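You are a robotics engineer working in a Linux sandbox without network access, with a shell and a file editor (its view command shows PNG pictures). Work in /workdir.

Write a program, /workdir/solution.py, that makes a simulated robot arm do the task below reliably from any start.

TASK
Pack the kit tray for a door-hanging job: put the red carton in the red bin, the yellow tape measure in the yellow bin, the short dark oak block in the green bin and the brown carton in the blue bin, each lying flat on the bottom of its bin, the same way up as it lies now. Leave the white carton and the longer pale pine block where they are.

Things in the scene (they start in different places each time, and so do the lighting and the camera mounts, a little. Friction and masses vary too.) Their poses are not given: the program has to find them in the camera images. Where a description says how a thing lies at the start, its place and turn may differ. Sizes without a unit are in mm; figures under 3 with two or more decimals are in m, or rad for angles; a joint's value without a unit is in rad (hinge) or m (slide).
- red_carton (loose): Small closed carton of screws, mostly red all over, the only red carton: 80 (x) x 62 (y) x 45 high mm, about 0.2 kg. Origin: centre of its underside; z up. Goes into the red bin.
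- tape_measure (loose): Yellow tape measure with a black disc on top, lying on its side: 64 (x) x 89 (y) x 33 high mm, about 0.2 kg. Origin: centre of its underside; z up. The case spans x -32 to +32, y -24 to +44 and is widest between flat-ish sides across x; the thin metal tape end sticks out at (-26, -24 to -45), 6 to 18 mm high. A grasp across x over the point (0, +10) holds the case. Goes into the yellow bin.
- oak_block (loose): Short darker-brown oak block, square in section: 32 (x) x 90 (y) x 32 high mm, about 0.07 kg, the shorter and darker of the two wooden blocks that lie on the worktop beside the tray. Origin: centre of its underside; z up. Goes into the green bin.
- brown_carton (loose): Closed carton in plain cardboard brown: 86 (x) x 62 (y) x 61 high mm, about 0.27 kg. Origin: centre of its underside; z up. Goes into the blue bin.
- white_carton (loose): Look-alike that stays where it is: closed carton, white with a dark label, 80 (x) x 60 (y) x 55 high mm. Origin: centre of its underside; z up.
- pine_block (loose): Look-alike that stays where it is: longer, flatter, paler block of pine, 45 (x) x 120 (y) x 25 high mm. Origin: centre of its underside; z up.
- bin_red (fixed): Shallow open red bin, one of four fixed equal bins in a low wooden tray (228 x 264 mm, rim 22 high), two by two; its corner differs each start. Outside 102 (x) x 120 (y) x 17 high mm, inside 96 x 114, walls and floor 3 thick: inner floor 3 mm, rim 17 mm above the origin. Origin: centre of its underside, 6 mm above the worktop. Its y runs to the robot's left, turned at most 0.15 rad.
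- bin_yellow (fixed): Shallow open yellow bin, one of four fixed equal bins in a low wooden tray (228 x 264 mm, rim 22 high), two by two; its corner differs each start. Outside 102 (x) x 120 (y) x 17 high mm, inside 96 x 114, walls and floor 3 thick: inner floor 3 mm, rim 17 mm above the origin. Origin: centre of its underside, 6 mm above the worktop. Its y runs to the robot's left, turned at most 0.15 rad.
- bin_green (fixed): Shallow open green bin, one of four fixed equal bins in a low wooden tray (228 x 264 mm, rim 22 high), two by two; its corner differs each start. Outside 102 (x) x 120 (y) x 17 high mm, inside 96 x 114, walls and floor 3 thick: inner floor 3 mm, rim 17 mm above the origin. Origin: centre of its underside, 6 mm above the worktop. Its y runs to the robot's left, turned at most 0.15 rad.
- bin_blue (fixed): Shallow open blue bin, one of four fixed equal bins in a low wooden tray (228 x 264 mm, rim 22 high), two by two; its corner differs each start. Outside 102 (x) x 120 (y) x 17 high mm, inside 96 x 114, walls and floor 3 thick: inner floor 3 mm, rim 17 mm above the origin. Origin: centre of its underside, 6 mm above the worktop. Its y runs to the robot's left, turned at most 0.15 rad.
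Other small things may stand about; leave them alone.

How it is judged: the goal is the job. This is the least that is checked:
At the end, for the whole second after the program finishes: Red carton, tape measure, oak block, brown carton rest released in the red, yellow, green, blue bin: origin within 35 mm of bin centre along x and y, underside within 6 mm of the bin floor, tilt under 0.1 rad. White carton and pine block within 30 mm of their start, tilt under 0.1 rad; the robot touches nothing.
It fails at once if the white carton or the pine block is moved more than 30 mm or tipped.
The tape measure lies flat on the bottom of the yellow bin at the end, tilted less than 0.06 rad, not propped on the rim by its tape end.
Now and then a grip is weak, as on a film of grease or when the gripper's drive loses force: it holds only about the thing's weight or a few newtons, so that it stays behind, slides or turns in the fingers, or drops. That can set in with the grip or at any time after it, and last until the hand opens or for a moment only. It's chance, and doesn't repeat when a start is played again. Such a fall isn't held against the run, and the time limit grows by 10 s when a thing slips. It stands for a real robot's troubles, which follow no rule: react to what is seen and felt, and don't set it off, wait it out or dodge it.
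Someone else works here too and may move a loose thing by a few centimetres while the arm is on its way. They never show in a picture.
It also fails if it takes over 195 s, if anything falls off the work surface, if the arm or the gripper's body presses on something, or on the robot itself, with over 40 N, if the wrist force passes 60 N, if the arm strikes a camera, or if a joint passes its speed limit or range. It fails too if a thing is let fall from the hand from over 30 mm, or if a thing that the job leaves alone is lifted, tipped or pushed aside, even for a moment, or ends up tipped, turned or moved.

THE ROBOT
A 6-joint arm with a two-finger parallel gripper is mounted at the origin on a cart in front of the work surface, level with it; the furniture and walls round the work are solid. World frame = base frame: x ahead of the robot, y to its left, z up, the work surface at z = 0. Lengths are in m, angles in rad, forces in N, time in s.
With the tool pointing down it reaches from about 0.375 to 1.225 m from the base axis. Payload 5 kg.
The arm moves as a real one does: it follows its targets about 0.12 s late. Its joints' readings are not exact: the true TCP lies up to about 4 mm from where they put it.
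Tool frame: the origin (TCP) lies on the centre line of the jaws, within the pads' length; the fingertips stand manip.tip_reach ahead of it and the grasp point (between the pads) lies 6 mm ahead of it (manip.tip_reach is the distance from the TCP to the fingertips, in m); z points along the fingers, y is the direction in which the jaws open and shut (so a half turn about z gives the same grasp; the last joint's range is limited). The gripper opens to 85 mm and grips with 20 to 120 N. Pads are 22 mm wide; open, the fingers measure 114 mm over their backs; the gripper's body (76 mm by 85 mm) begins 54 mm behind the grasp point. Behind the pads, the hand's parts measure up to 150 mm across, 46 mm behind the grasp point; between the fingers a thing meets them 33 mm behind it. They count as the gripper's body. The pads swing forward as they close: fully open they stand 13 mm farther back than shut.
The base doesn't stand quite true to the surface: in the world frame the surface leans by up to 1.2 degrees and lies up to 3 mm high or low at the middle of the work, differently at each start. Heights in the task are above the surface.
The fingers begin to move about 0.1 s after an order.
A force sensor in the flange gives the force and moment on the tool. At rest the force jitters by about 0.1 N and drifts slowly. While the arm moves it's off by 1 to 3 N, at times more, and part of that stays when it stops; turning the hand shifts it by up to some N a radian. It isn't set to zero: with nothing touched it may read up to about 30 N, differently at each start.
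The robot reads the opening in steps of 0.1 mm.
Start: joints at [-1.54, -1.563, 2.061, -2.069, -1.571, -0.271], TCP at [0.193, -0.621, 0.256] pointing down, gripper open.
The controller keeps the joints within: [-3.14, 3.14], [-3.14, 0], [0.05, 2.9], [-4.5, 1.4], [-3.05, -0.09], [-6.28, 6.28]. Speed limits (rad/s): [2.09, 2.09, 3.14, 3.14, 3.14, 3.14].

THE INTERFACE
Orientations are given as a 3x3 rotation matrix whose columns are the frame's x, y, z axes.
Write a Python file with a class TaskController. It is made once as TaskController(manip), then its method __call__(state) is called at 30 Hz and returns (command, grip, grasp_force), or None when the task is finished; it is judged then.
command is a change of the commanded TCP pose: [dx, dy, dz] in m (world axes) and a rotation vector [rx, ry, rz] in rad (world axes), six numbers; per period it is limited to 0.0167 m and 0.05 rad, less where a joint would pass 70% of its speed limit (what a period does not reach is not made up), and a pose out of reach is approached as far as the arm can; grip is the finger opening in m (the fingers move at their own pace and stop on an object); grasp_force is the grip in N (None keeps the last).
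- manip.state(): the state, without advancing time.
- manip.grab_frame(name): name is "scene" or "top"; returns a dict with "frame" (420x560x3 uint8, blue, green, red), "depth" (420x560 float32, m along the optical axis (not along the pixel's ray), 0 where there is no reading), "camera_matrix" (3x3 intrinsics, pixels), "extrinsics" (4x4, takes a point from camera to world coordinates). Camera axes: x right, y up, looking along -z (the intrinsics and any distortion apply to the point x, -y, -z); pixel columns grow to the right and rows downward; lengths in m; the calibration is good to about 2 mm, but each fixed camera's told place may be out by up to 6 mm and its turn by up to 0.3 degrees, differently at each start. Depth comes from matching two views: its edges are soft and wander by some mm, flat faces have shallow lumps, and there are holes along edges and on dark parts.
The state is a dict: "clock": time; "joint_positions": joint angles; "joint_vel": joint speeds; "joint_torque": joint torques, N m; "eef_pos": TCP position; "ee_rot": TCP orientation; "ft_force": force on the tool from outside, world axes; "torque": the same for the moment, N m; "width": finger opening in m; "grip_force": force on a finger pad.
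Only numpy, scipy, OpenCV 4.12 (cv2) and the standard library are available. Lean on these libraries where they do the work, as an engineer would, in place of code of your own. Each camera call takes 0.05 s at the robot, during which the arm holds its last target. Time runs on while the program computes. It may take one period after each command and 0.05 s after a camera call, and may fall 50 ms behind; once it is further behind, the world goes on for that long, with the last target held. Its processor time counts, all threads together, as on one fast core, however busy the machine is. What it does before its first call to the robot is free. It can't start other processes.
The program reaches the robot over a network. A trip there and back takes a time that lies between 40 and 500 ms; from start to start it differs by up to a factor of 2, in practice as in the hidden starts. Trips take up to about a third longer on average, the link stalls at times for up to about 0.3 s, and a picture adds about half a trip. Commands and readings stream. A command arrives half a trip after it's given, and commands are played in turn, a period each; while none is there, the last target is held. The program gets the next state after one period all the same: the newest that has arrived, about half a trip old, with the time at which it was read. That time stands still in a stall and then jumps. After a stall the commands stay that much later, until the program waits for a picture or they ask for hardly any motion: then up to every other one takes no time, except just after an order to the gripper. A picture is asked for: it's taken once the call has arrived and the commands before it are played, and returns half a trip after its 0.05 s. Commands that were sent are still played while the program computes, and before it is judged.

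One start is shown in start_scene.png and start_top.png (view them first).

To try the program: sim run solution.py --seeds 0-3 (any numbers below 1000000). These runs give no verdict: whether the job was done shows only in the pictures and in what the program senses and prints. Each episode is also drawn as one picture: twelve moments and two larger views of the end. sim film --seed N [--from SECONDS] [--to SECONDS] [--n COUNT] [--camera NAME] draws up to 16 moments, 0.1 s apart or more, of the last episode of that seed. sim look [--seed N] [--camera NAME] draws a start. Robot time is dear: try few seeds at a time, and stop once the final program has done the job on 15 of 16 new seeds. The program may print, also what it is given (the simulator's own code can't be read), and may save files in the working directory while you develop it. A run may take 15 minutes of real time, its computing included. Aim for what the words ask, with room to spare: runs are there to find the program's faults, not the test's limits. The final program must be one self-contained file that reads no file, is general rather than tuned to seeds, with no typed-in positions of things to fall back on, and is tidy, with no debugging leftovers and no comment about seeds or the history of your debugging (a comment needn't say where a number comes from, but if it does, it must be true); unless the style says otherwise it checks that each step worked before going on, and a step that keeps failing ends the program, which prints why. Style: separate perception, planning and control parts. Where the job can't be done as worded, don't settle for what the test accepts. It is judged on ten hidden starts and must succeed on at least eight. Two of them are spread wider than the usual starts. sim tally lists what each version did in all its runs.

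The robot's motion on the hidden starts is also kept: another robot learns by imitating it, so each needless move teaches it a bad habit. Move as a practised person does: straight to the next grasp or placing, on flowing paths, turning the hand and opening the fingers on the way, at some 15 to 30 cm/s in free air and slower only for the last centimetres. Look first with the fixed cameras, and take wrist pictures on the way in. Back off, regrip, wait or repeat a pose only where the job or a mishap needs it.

View /workdir/start_scene.png

View /workdir/start_top.png

```bash
cd /workdir; ls -la; sim --help; sim run --help; sim look --help; sim film --help; nproc; python3 -c "import cv2,scipy,sys;print(sys.version)"
```

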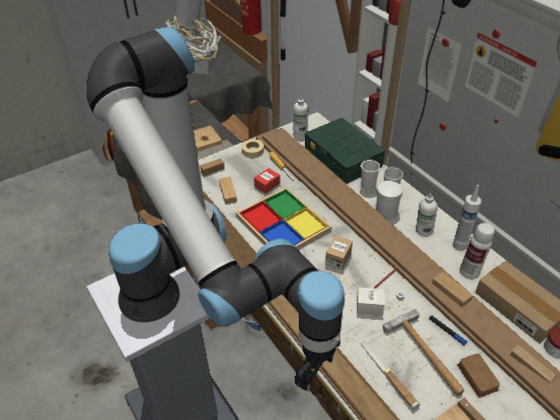

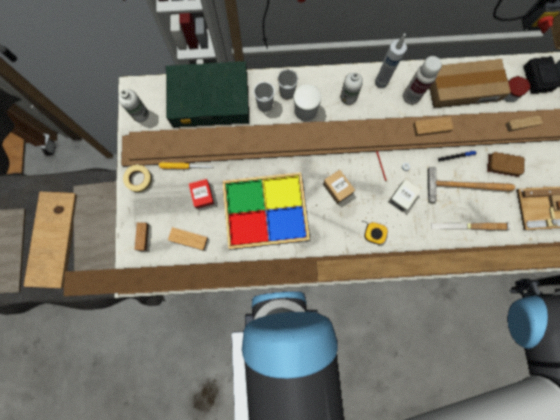

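```text
total 756
drwxr-xr-x  3 agent agent   4096 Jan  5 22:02 .
drwxr-xr-x 23 root  root    4096 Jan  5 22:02 ..
drwxr-xr-x  2 agent agent   4096 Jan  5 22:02 pics
-rw-r--r--  1 agent agent 398210 Jan  1  1970 start_scene.png
-rw-r--r--  1 agent agent 357703 Jan  1  1970 start_top.png
usage: sim [-h] {run,look,film,tally} ...

positional arguments:
  {run,look,film,tally}

options:
  -h, --help            show this help message and exit
usage: sim run [-h] [--seeds SEEDS] [--film] program

positional arguments:
  program

options:
  -h, --help     show this help message and exit
  --seeds SEEDS
  --film
usage: sim look [-h] [--seed SEED] [--camera CAMERA]

options:
  -h, --help       show this help message and exit
  --seed SEED
  --camera CAMERA
usage: sim film [-h] [--seed SEED] [--from START] [--to STOP] [--n N]
                [--camera CAMERA]

options:
  -h, --help       show this help message and exit
  --seed SEED
  --from START
  --to STOP
  --n N
  --camera CAMERA
4
3.13.15 (main, Aug  5 2026, 12:25:43) [GCC 15.3.0]
```

```bash
cd /workdir; mkdir -p data; cat > cap.py <<'E'
import numpy as np, pickle, time, os
class TaskController:
    def __init__(s, m):
        s.m=m
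        print([a for a in dir(m) if not a.startswith('_')], m.tip_reach)
    def __call__(s, st):
        d={'st':st}
        for n in ('top','scene'):
            d[n]=[]
            for i in range(3):
                d[n].append(s.m.grab_frame(n)); print(n, s.m.state()['clock'])
        k=len(os.listdir('/workdir/data'))
        name='/workdir/data/c_%d.pkl'%int(abs(d['top'][0]['extrinsics'][0,3])*1e7)
        pickle.dump(d,open(name,'wb')); print(name)
        print(st)
        print(d['top'][0]['extrinsics'],d['top'][0]['camera_matrix'],d['scene'][0]['extrinsics'],d['scene'][0]['camera_matrix'], d['top'][0].keys())
        return None
E
time sim run cap.py --seeds 0-1; ls data pics
```

```text
seed 0: ran (4.58 s)
  peaks (forces smoothed over 0.04 s; joint_speed as a share of its limit): {'wrist_N': 0.03, 'joint_speed': 0.0}
  printed:
    ['Unreachable', 'grab_frame', 'state', 'tip_reach'] 0.025
    top 0.3917
    top 0.9083
    top 1.4417
    scene 1.9833
    scene 2.55
    scene 3.1083
    /workdir/data/c_2812354.pkl
    {'clock': 0.0, 'joint_positions': array([-1.54001463, -1.56330787,  2.06122764, -2.06879455, -1.57079945,
           -0.2710378 ]), 'joint_vel': array([ 1.61858048e-03, -4.45233201e-04, -1.79830600e-03, -7.26796176e-04,
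           -1.50214666e-03, -6.24879478e-05]), 'joint_torque': array([-3.30070268e-01, -4.15354576e+01, -4.16283742e+01, -4.15733972e+00,
           -6.39300859e-04,  1.24672106e-02]), 'eef_pos': array([ 0.19319163, -0.62062737,  0.25633324]), 'ee_rot': array([[ 2.97257942e-01, -9.54797212e-01, -7.11681827e-07],
           [-9.54797209e-01, -2.97257941e-01, -7.85031262e-05],
           [ 7.47430129e-05,  2.40151895e-05, -9.99999997e-01]]), 'ft_force': array([  7.03196493,  13.58421954, -22.75795469]), 'torque': array([ 0.45171686, -0.01951161,  0.12890683]), 'grip_force': 0.0, 'width': 0.085358}
    [[-0.00444065  0.97855187 -0.20595271  0.28123541]
     [-0.99993971 -0.00641362 -0.00891312  0.01623892]
     [-0.01004286  0.20590071  0.97852135  1.3286691 ]
     [ 0.          0.          0.          1.        ]] [[405.32893428   0.         277.31997493]
     [  0.         405.32893428 208.00308002]
     [  0.           0.           1.        ]] [[ 0.82753101  0.40633102 -0.38741131 -0.24789592]
     [-0.56054473  0.55947913 -0.61055116 -1.21569237]
     [-0.03133733  0.72241139  0.69075304  1.41950199]
     [ 0.          0.          0.          1.        ]] [[570.48031667   0.         289.16708445]
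     [  0.         570.48031667 210.32557447]
     [  0.           0.           1.        ]] dict_keys(['frame', 'depth', 'camera_matrix', 'extrinsics'])
seed 1: ran (4.78 s)
  peaks (forces smoothed over 0.04 s; joint_speed as a share of its limit): {'wrist_N': 0.05, 'joint_speed': 0.0}
  printed:
    ['Unreachable', 'grab_frame', 'state', 'tip_reach'] 0.025
    top 0.4
    top 0.975
    top 1.5417
    scene 2.1583
    scene 2.75
    scene 3.3
    /workdir/data/c_3024657.pkl
    {'clock': 0.0, 'joint_positions': array([-1.53999681, -1.56329176,  2.0612032 , -2.06881207, -1.5707945 ,
           -0.27099124]), 'joint_vel': array([-0.0003144 ,  0.00036761, -0.00178724,  0.00038933,  0.00189431,
            0.00142383]), 'joint_torque': array([ 7.74409622e-01, -4.24438018e+01, -4.13467050e+01, -4.12790639e+00,
            6.75657175e-02,  2.86504206e-02]), 'eef_pos': array([ 0.19320459, -0.62064287,  0.25634045]), 'ee_rot': array([[ 2.97230507e-01, -9.54805753e-01,  5.03943958e-06],
           [-9.54805748e-01, -2.97230505e-01, -1.04198553e-04],
           [ 1.00987253e-04,  2.61593027e-05, -9.99999995e-01]]), 'ft_force': array([  2.04191823, -12.90119159,  -5.8671232 ]), 'torque': array([ 0.03961288, -0.00241184,  0.03292886]), 'grip_force': 0.0, 'width': 0.085358}
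    [[-0.01893352  0.98594999 -0.16596425  0.30246576]
     [-0.99980955 -0.01788525  0.0078086   0.02178697]
     [ 0.00473058  0.16608049  0.98610085  1.32529891]
     [ 0.          0.          0.          1.        ]] [[405.32893428   0.         277.31997493]
     [  0.         405.32893428 208.00308002]
     [  0.           0.           1.        ]] [[ 0.83391549  0.39647407 -0.38391831 -0.20837107]
     [-0.55166537  0.57889014 -0.60045943 -1.17985554]
     [-0.01582007  0.71252686  0.70146646  1.44659479]
     [ 0.          0.          0.          1.        ]] [[570.48031667   0.         289.16708445]
     [  0.         570.48031667 210.32557447]
     [  0.           0.           1.        ]] dict_keys(['frame', 'depth', 'camera_matrix', 'extrinsics'])
2 run
data:
c_2812354.pkl
c_3024657.pkl

pics:

real	0m12.110s
user	0m0.026s
sys	0m0.013s
```

```bash
cd /workdir; mv data/c_2812354.pkl data/s0.pkl; mv data/c_3024657.pkl data/s1.pkl; cat > cap.py <<'E'
import numpy as np, pickle
class TaskController:
    def __init__(s, m):
        s.m=m
    def __call__(s, st):
        d={'st':st}
        d['top']=[s.m.grab_frame('top')]; d['scene']=[s.m.grab_frame('scene')]
        pickle.dump(d,open('/workdir/data/last.pkl','wb'))
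        return None
E
for i in $(seq 2 17); do sim run cap.py --seeds $i >/dev/null; mv data/last.pkl data/s$i.pkl; done; ls data pics
cat > v.py <<'E'
import pickle,numpy as np,cv2
def cloud(f):
    K=f['camera_matrix'];E=f['extrinsics'];d=f['depth']
    v,u=np.mgrid[:420,:560]
    p=np.stack([(u-K[0,2])/K[0,0]*d,-(v-K[1,2])/K[1,1]*d,-d],-1)
    return p@E[:3,:3].T+E[:3,3]
if __name__=='__main__':
    d=pickle.load(open('data/s0.pkl','rb'))
    f=d['top'][0];P=cloud(f)
    z=P[...,2]; im=cv2.applyColorMap(np.clip((z+.02)/.1*255,0,255).astype('u1'),cv2.COLORMAP_TURBO); im[f['depth']==0]=0
    a=np.vstack([f['frame'][130:300,100:460],im[130:300,100:460]])
    cv2.imwrite('a.png',cv2.resize(a,None,fx=4,fy=4,interpolation=cv2.INTER_NEAREST))
    ims=[pickle.load(open(f'data/s{i}.pkl','rb'))['top'][0]['frame'][110:320,40:540] for i in range(18)]
    cv2.imwrite('b.png',np.vstack([np.hstack(ims[i:i+3]) for i in range(0,18,3)]))
E
python3 v.py
```

View /workdir/a.png

View /workdir/b.png

```text
data:
s0.pkl
s1.pkl
s10.pkl
s11.pkl
s12.pkl
s13.pkl
s14.pkl
s15.pkl
s16.pkl
s17.pkl
s2.pkl
s3.pkl
s4.pkl
s5.pkl
s6.pkl
s7.pkl
s8.pkl
s9.pkl

pics:
```

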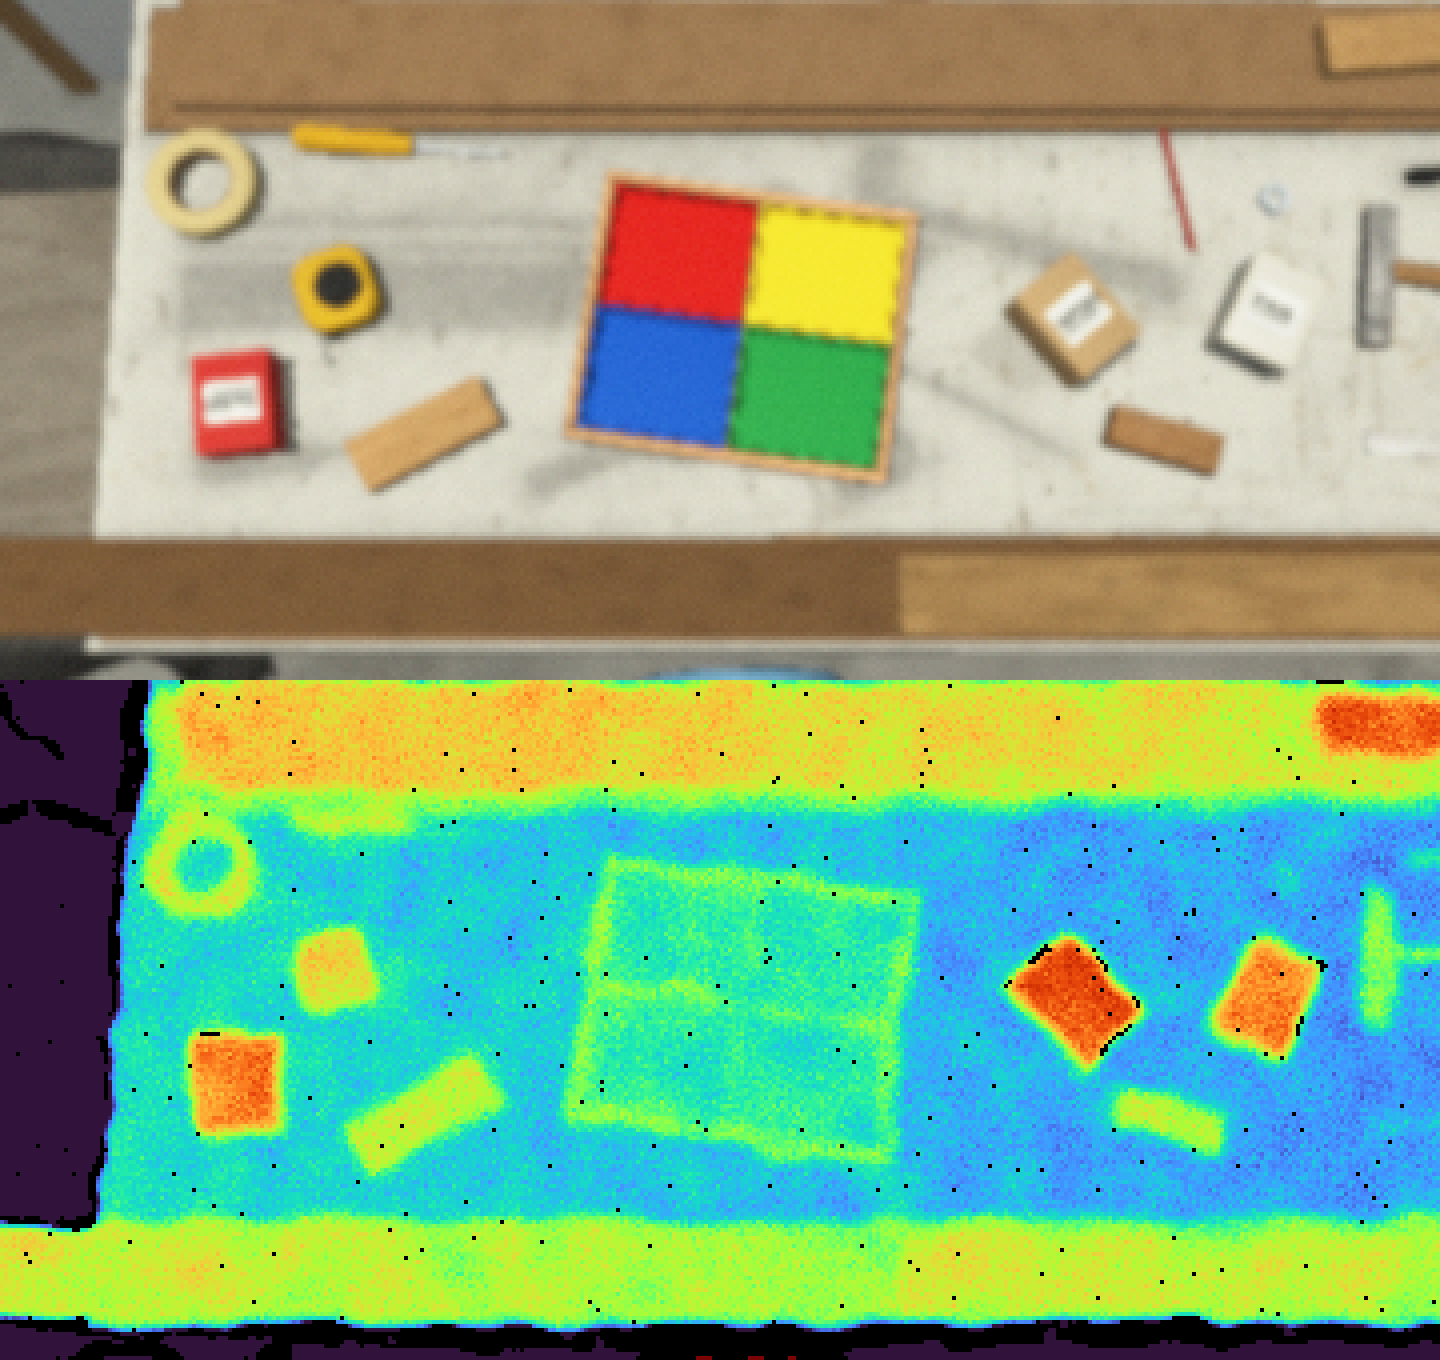

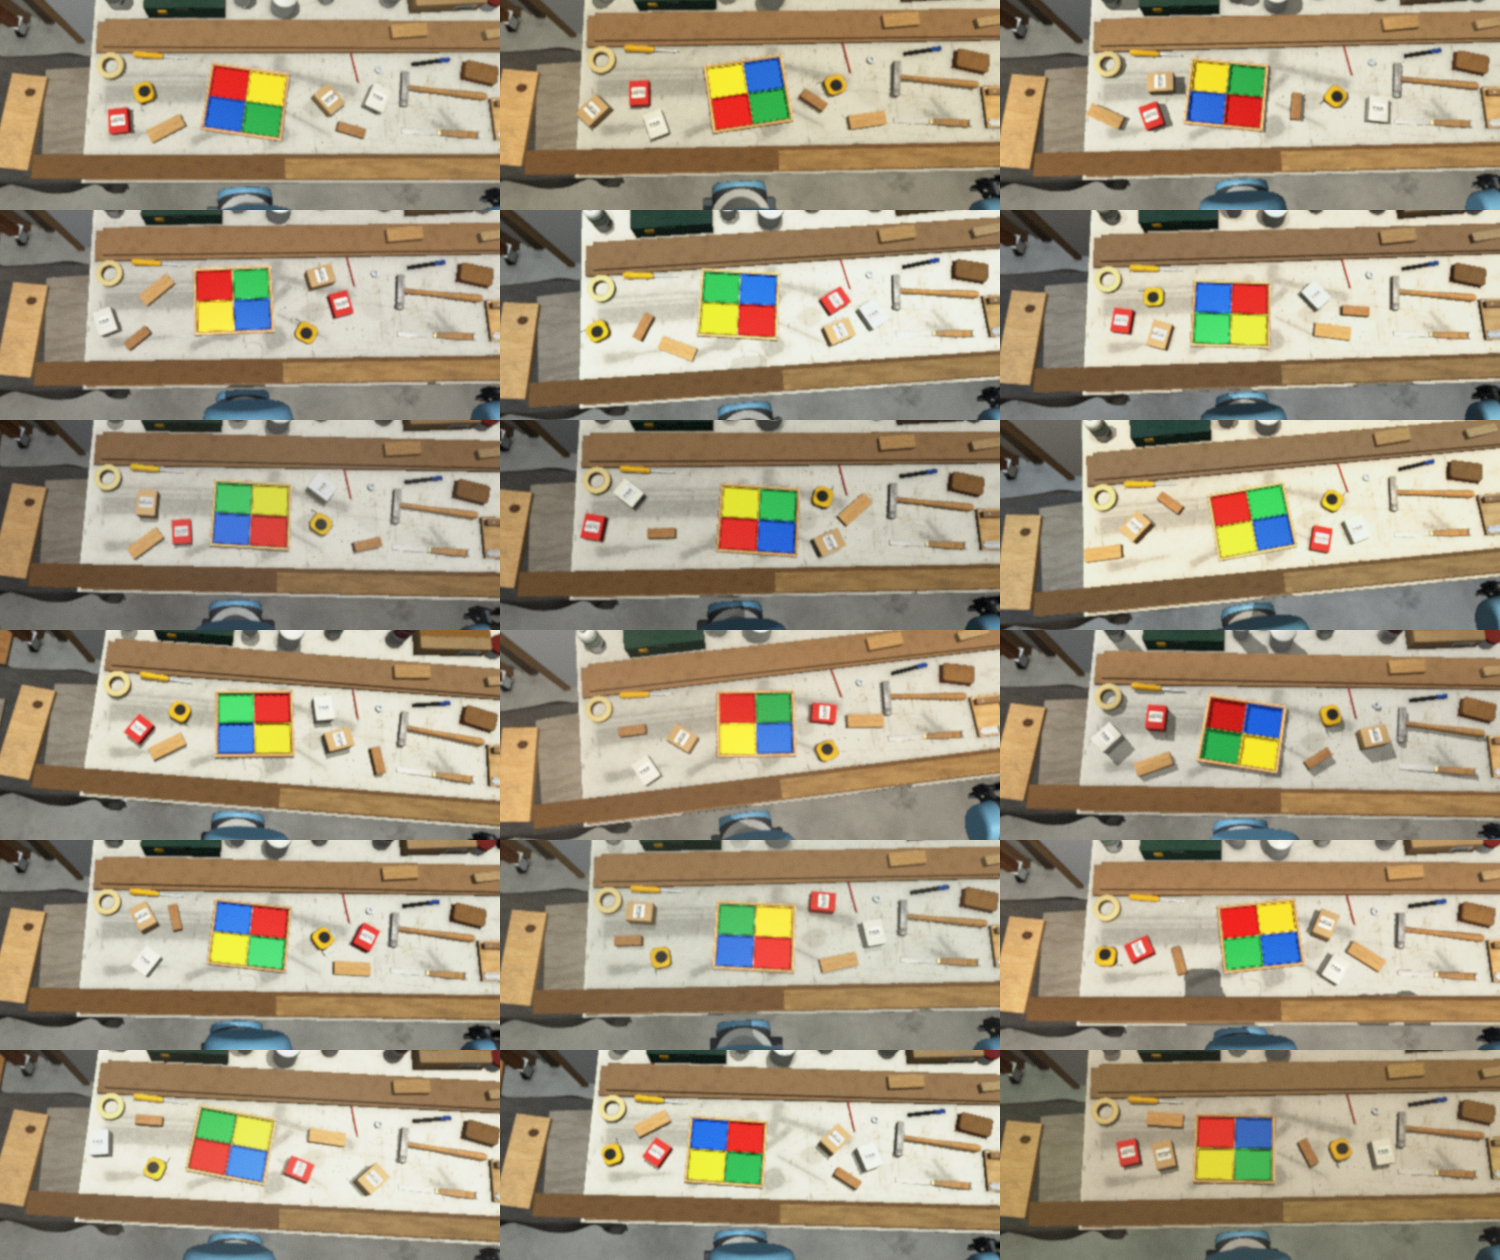

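```bash
cd /workdir; cat > v2.py <<'E'
from v import *
def proj(f,P):
    K=f['camera_matrix'];E=f['extrinsics']
    c=(P-E[:3,3])@E[:3,:3]
    return K[0,2]+K[0,0]*c[...,0]/-c[...,2], K[1,2]+K[1,1]*-c[...,1]/-c[...,2]
def ortho(f,x0,x1,y0,y1,z,r):
    X,Y=np.meshgrid(np.arange(x1,x0,-r),np.arange(y1,y0,-r),indexing='ij')
    u,v=proj(f,np.stack([X,Y,X*0+z],-1))
    return cv2.remap(f['frame'],u.astype('f4'),v.astype('f4'),cv2.INTER_CUBIC)
if __name__=='__main__':
    rows=[]
    for i in range(18):
        d=pickle.load(open(f'data/s{i}.pkl','rb'))
        f=d['top'][0];P=cloud(f);h=cv2.cvtColor(f['frame'],cv2.COLOR_BGR2HSV)
        m=(h[...,0]>18)&(h[...,0]<30)&(h[...,1]>140)&(P[...,2]>.015)&(abs(P[...,1])>.14)&(abs(P[...,1])<.6)&(P[...,0]<.75)&(P[...,0]>.35)
        dk=(h[...,2]<85)
        k=np.zeros((21,21),'f4');cv2.circle(k,(10,10),8,1,2)
        s=cv2.filter2D(m.astype('f4'),-1,k)*cv2.blur(dk.astype('f4'),(7,7))
        r,c=np.unravel_index(s.argmax(),s.shape); q=P[r-9:r+10,c-9:c+10][m[r-9:r+10,c-9:c+10]];p=np.median(q,0);print(i,p)
        o=[cv2.resize(ortho(d[n][0],p[0]-.07,p[0]+.07,p[1]-.07,p[1]+.07,p[2],.0006),(240,240)) for n in('top','scene')]
        rows.append(np.hstack(o))
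    cv2.imwrite('a.png',np.vstack([np.hstack(rows[i:i+3]) for i in range(0,18,3)]))
    d=pickle.load(open('data/s0.pkl','rb'))
    f=d['scene'][0];P=cloud(f)
    z=P[...,2]; im=cv2.applyColorMap(np.clip((z+.02)/.1*255,0,255).astype('u1'),cv2.COLORMAP_TURBO); im[f['depth']==0]=0
    a=np.hstack([f['frame'][110:370,170:440],im[110:370,170:440]])
    cv2.imwrite('b.png',cv2.resize(a,None,fx=3,fy=3,interpolation=cv2.INTER_NEAREST))
E
python3 v2.py
```

View /workdir/a.png

View /workdir/b.png

```text
0 [0.57143748 0.33360082 0.0384115 ]
1 [ 0.5576718  -0.30315976  0.0282895 ]
2 [ 0.53478982 -0.30553044  0.027631  ]
3 [ 0.44853813 -0.20712784  0.02761289]
4 [0.51660188 0.45924665 0.02945616]
5 [0.59841124 0.29509765 0.02414626]
6 [ 0.51841196 -0.26683248  0.02959246]
7 [ 0.59699062 -0.28579735  0.03010051]
8 [ 0.57260784 -0.31353146  0.03085554]
9 [0.58396995 0.22891181 0.02808834]
10 [ 0.4255561  -0.29128621  0.02527114]
11 [ 0.59820809 -0.28651628  0.02811933]
12 [ 0.54400772 -0.2696268   0.02905426]
13 [0.46492624 0.27116661 0.03851879]
14 [0.48837797 0.44358708 0.03153746]
15 [0.45371833 0.28623803 0.02956511]
16 [0.49433112 0.42628381 0.0251902 ]
17 [ 0.50739038 -0.30948212  0.02230051]
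```

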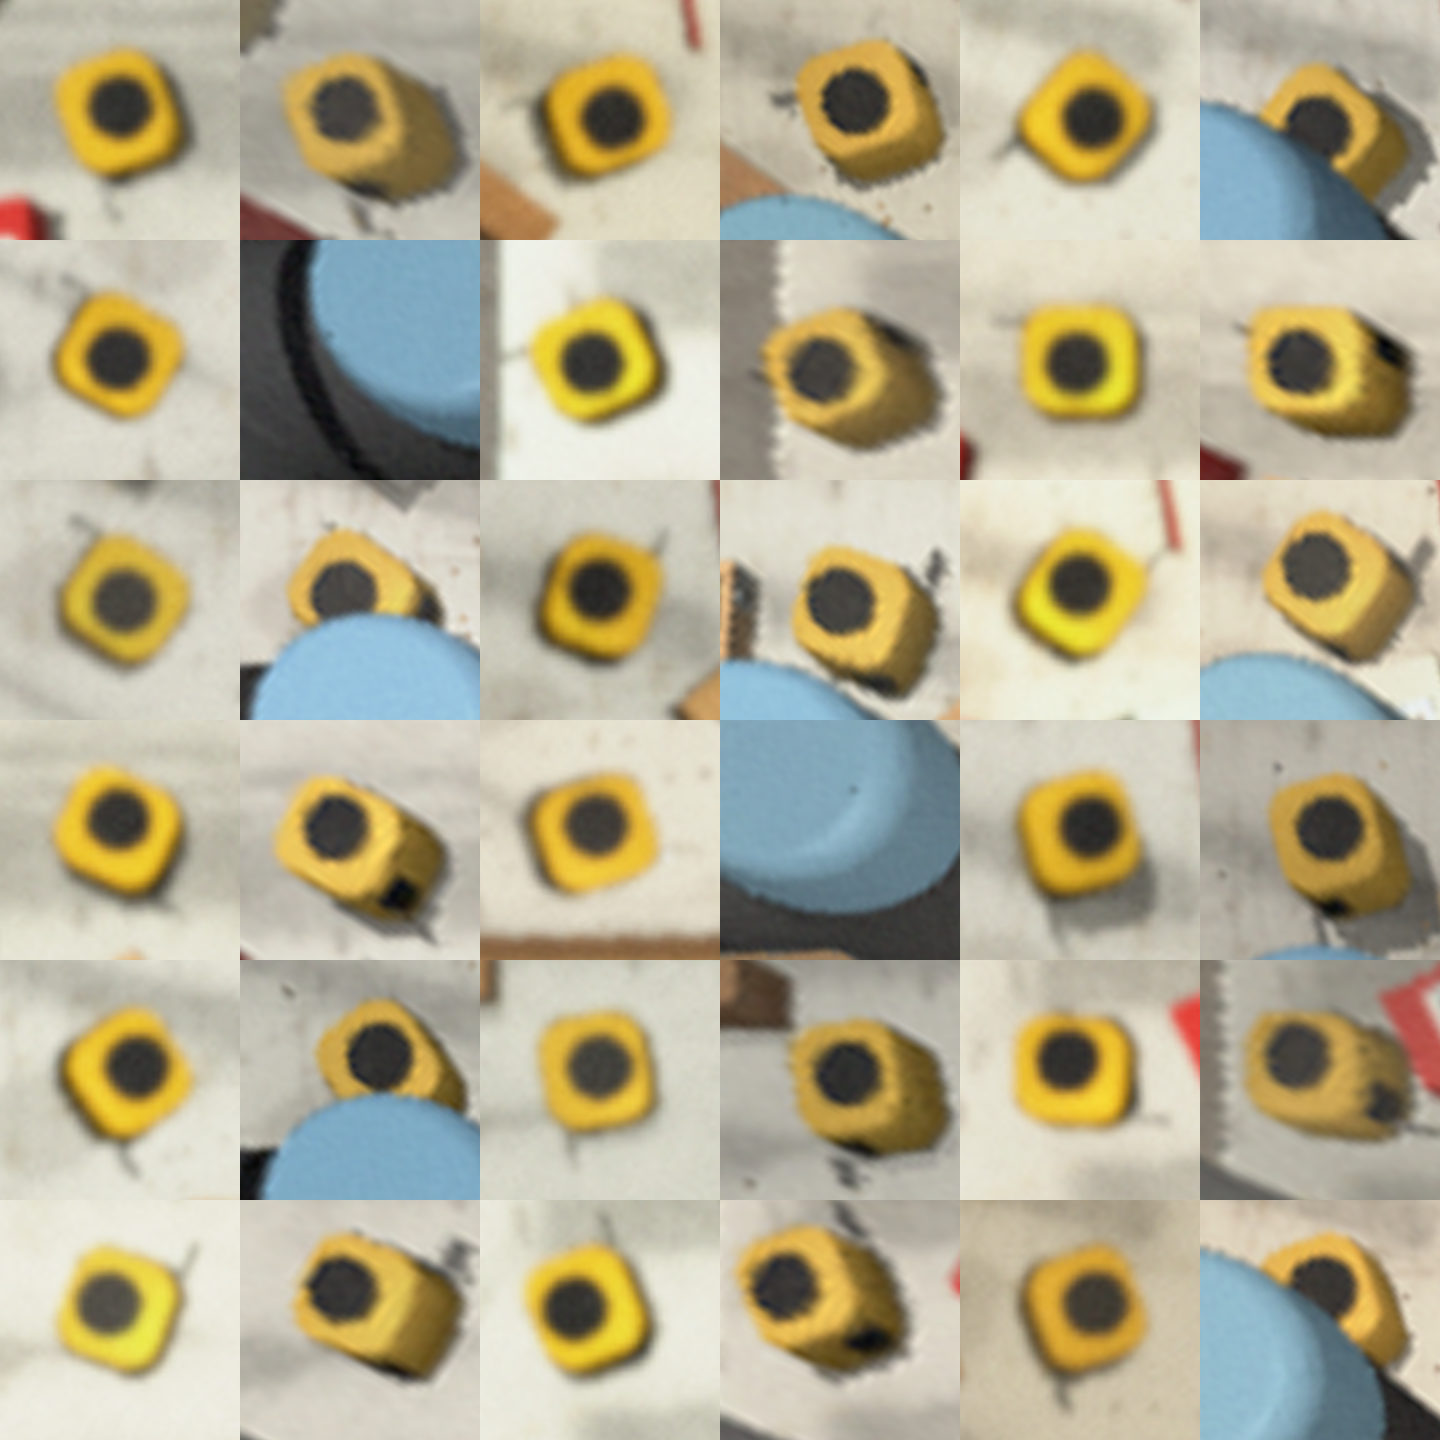

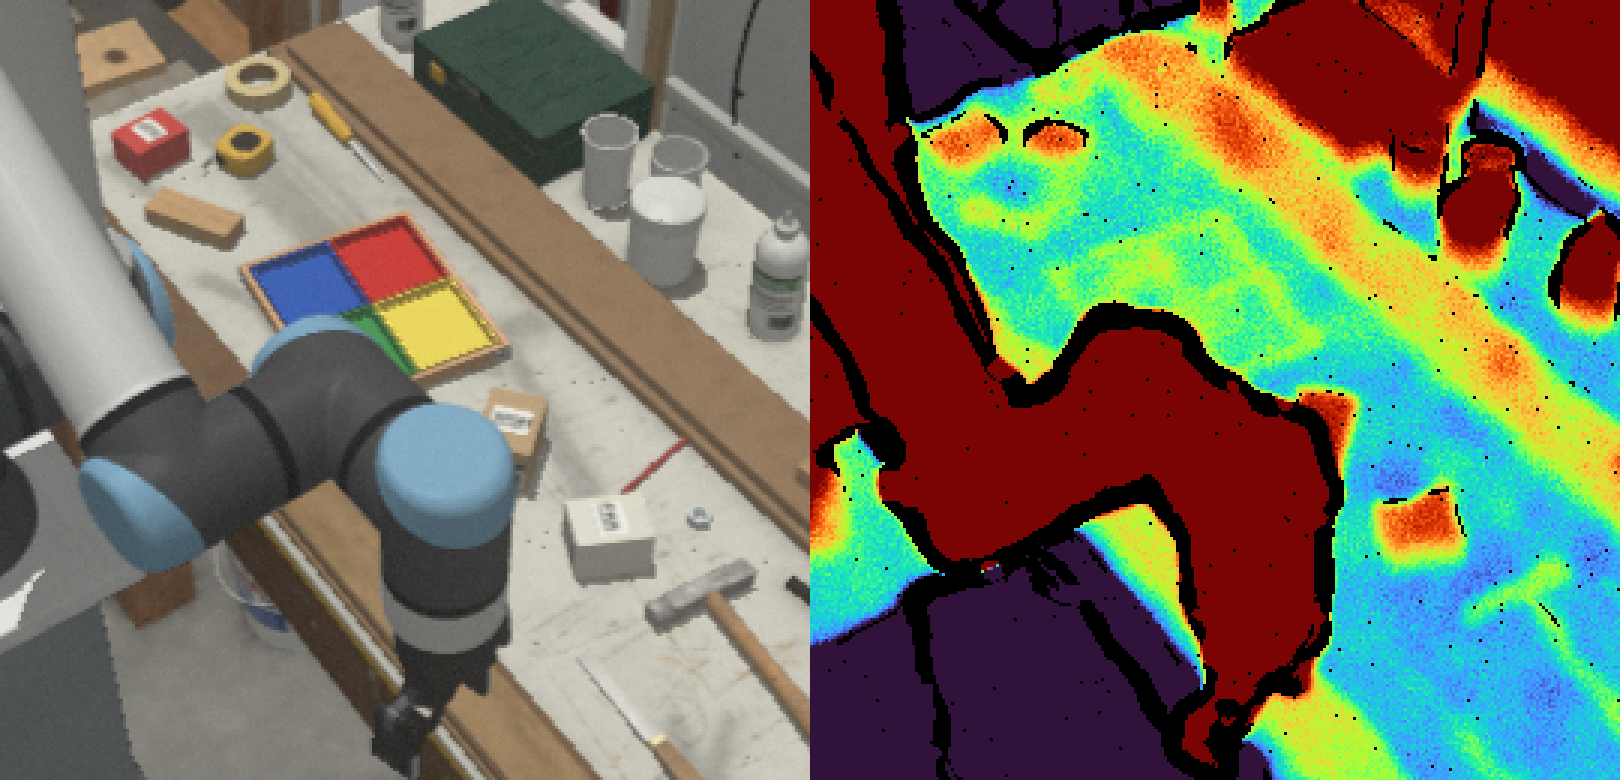

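```bash
cd /workdir; cat > exp.py <<'E'
import numpy as np, pickle, cv2
from scipy.spatial.transform import Rotation as R
def cloud(f):
    K=f['camera_matrix'];E=f['extrinsics'];d=f['depth']
    v,u=np.mgrid[:420,:560]
    p=np.stack([(u-K[0,2])/K[0,0]*d,-(v-K[1,2])/K[1,1]*d,-d],-1)
    return p@E[:3,:3].T+E[:3,3]
class TaskController:
    def __init__(s, m):
        s.m=m; s.g=s.run(); s.log=[]; s.pics=[]; s.w=.085; s.touch=[]
    def __call__(s, st):
        s.st=st
        c=next(s.g,None)
        s.log.append((st,s.p.copy(),s.w))
        if c is None:
            pickle.dump((s.log,s.pics,s.touch),open('/workdir/data/last.pkl','wb')); return None
        return c,s.w,25
    def move(s,p,v=.2,rot=0):
        p0=s.p.copy();p=np.array(p);n=int(max(np.linalg.norm(p-p0)/v,.5,abs(rot)/.8)*30);u0=0
        for i in range(1,n+1):
            u=i/n;u=u*u*(3-2*u);q=p0+(p-p0)*u;d=q-s.p;s.p=q
            yield np.r_[d,0,0,rot*(u-u0)];u0=u
    def wait(s,n):
        for i in range(n): yield np.zeros(6)
    def pic(s):
        s.pics.append(dict(top=s.m.grab_frame('top'),st=s.m.state(),scene=s.m.grab_frame('scene'),p=s.p.copy()))
    def run(s):
        s.p=s.st['eef_pos'].copy(); s.pic()
        P=cloud(s.pics[0]['top']).reshape(-1,3);P=P[(P[:,0]>.3)&(P[:,0]<.75)&(abs(P[:,1])<.5)&(abs(P[:,2])<.1)]
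        A=np.c_[P[:,:2],np.ones(len(P))];m=P[:,2]<.015
        for t in(.008,.006,.005,.004,.004):
            c=np.linalg.lstsq(A[m],P[m,2],rcond=None)[0];m=abs(P[:,2]-A@c)<t
        hi=P[P[:,2]-A@c>.011][:,:2]
        for sg in(-1,1):
            C=[(x,sg*y) for x in np.arange(.44,.6,.02) for y in np.arange(.2,.42,.02)]
            q=max(C,key=lambda q:np.sort(np.linalg.norm(hi-q,axis=1))[3]);z=c@[*q,1]
            s.w=.085
            yield from s.move([*q,.14],rot=.6*sg); yield from s.wait(6); s.pic()
            s.w=0; yield from s.wait(20)
            yield from s.move([*q,z+.025+.014],.12); yield from s.wait(20)
            f0=s.st['ft_force'][2]
            while s.st['ft_force'][2]-f0<4 and s.p[2]>z+.01:
                s.p=s.p-[0,0,.0002]; yield np.array([0,0,-.0002,0,0,0])
            s.touch.append((s.st['eef_pos'].copy(),z));print('touch',s.st['eef_pos'][2]-.025,'cam',z,c)
            yield from s.wait(12);print(s.st['ft_force'][2]-f0,s.st['eef_pos']-s.p,s.p[2]-.025)
            yield from s.move([*q,.14],.15)
        yield from s.move([.53,0,.14]); yield from s.wait(6); s.pic()
E
for i in 0 1 2 3; do sim run exp.py --seeds $i; mv data/last.pkl data/e$i.pkl; done
cat > v3.py <<'E'
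from v import *
r=[]
for i in (0,1):
    log,pics,t=pickle.load(open(f'data/e{i}.pkl','rb'))
    for n in('top','scene'): r.append(np.hstack([p[n]['frame'] for p in pics[1:]]))
cv2.imwrite('a.png',np.vstack(r))
E
python3 v3.py; ls pics
```

View /workdir/a.png

```text
seed 0: stopped at 10.27 s: the force at the wrist passed 60 N (10.27 s)
  peaks (forces smoothed over 0.04 s; joint_speed as a share of its limit): {'wrist_N': 62.78, 'joint_speed': 0.27}
  printed:
    touch 0.001968740602542908 cam 0.004429923504052816 [0.00085109 0.01141493 0.00632141]
seed 0 drawn, picture: /workdir/pics/film_19_0.png
1 run
seed 1: stopped at 9.20 s: the force at the wrist passed 60 N (9.2 s)
  peaks (forces smoothed over 0.04 s; joint_speed as a share of its limit): {'wrist_N': 60.85, 'joint_speed': 0.29}
  printed:
    touch 0.0029987497648105987 cam 0.000416298043691617 [-0.01765833  0.00208188  0.01043138]
seed 1 drawn, picture: /workdir/pics/film_20_1.png
1 run
seed 2: stopped at 10.20 s: the force at the wrist passed 60 N (10.2 s)
  peaks (forces smoothed over 0.04 s; joint_speed as a share of its limit): {'wrist_N': 60.1, 'joint_speed': 0.27}
seed 2 drawn, picture: /workdir/pics/film_21_2.png
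1 run
seed 3: stopped at 10.21 s: the force at the wrist passed 60 N (10.21 s)
  peaks (forces smoothed over 0.04 s; joint_speed as a share of its limit): {'wrist_N': 61.25, 'joint_speed': 0.3}; upsets: ['red_carton was moved 25 mm at 2.9 s']
seed 3 drawn, picture: /workdir/pics/film_22_3.png
1 run
film_19_0.png
film_20_1.png
film_21_2.png
film_22_3.png
mv: cannot stat 'data/last.pkl': No such file or directory
mv: cannot stat 'data/last.pkl': No such file or directory
mv: cannot stat 'data/last.pkl': No such file or directory
mv: cannot stat 'data/last.pkl': No such file or directory
Traceback (most recent call last):
  File "/workdir/v3.py", line 4, in <module>
    log,pics,t=pickle.load(open(f'data/e{i}.pkl','rb'))
                           ~~~~^^^^^^^^^^^^^^^^^^^^^^^
FileNotFoundError: [Errno 2] No such file or directory: 'data/e0.pkl'
```

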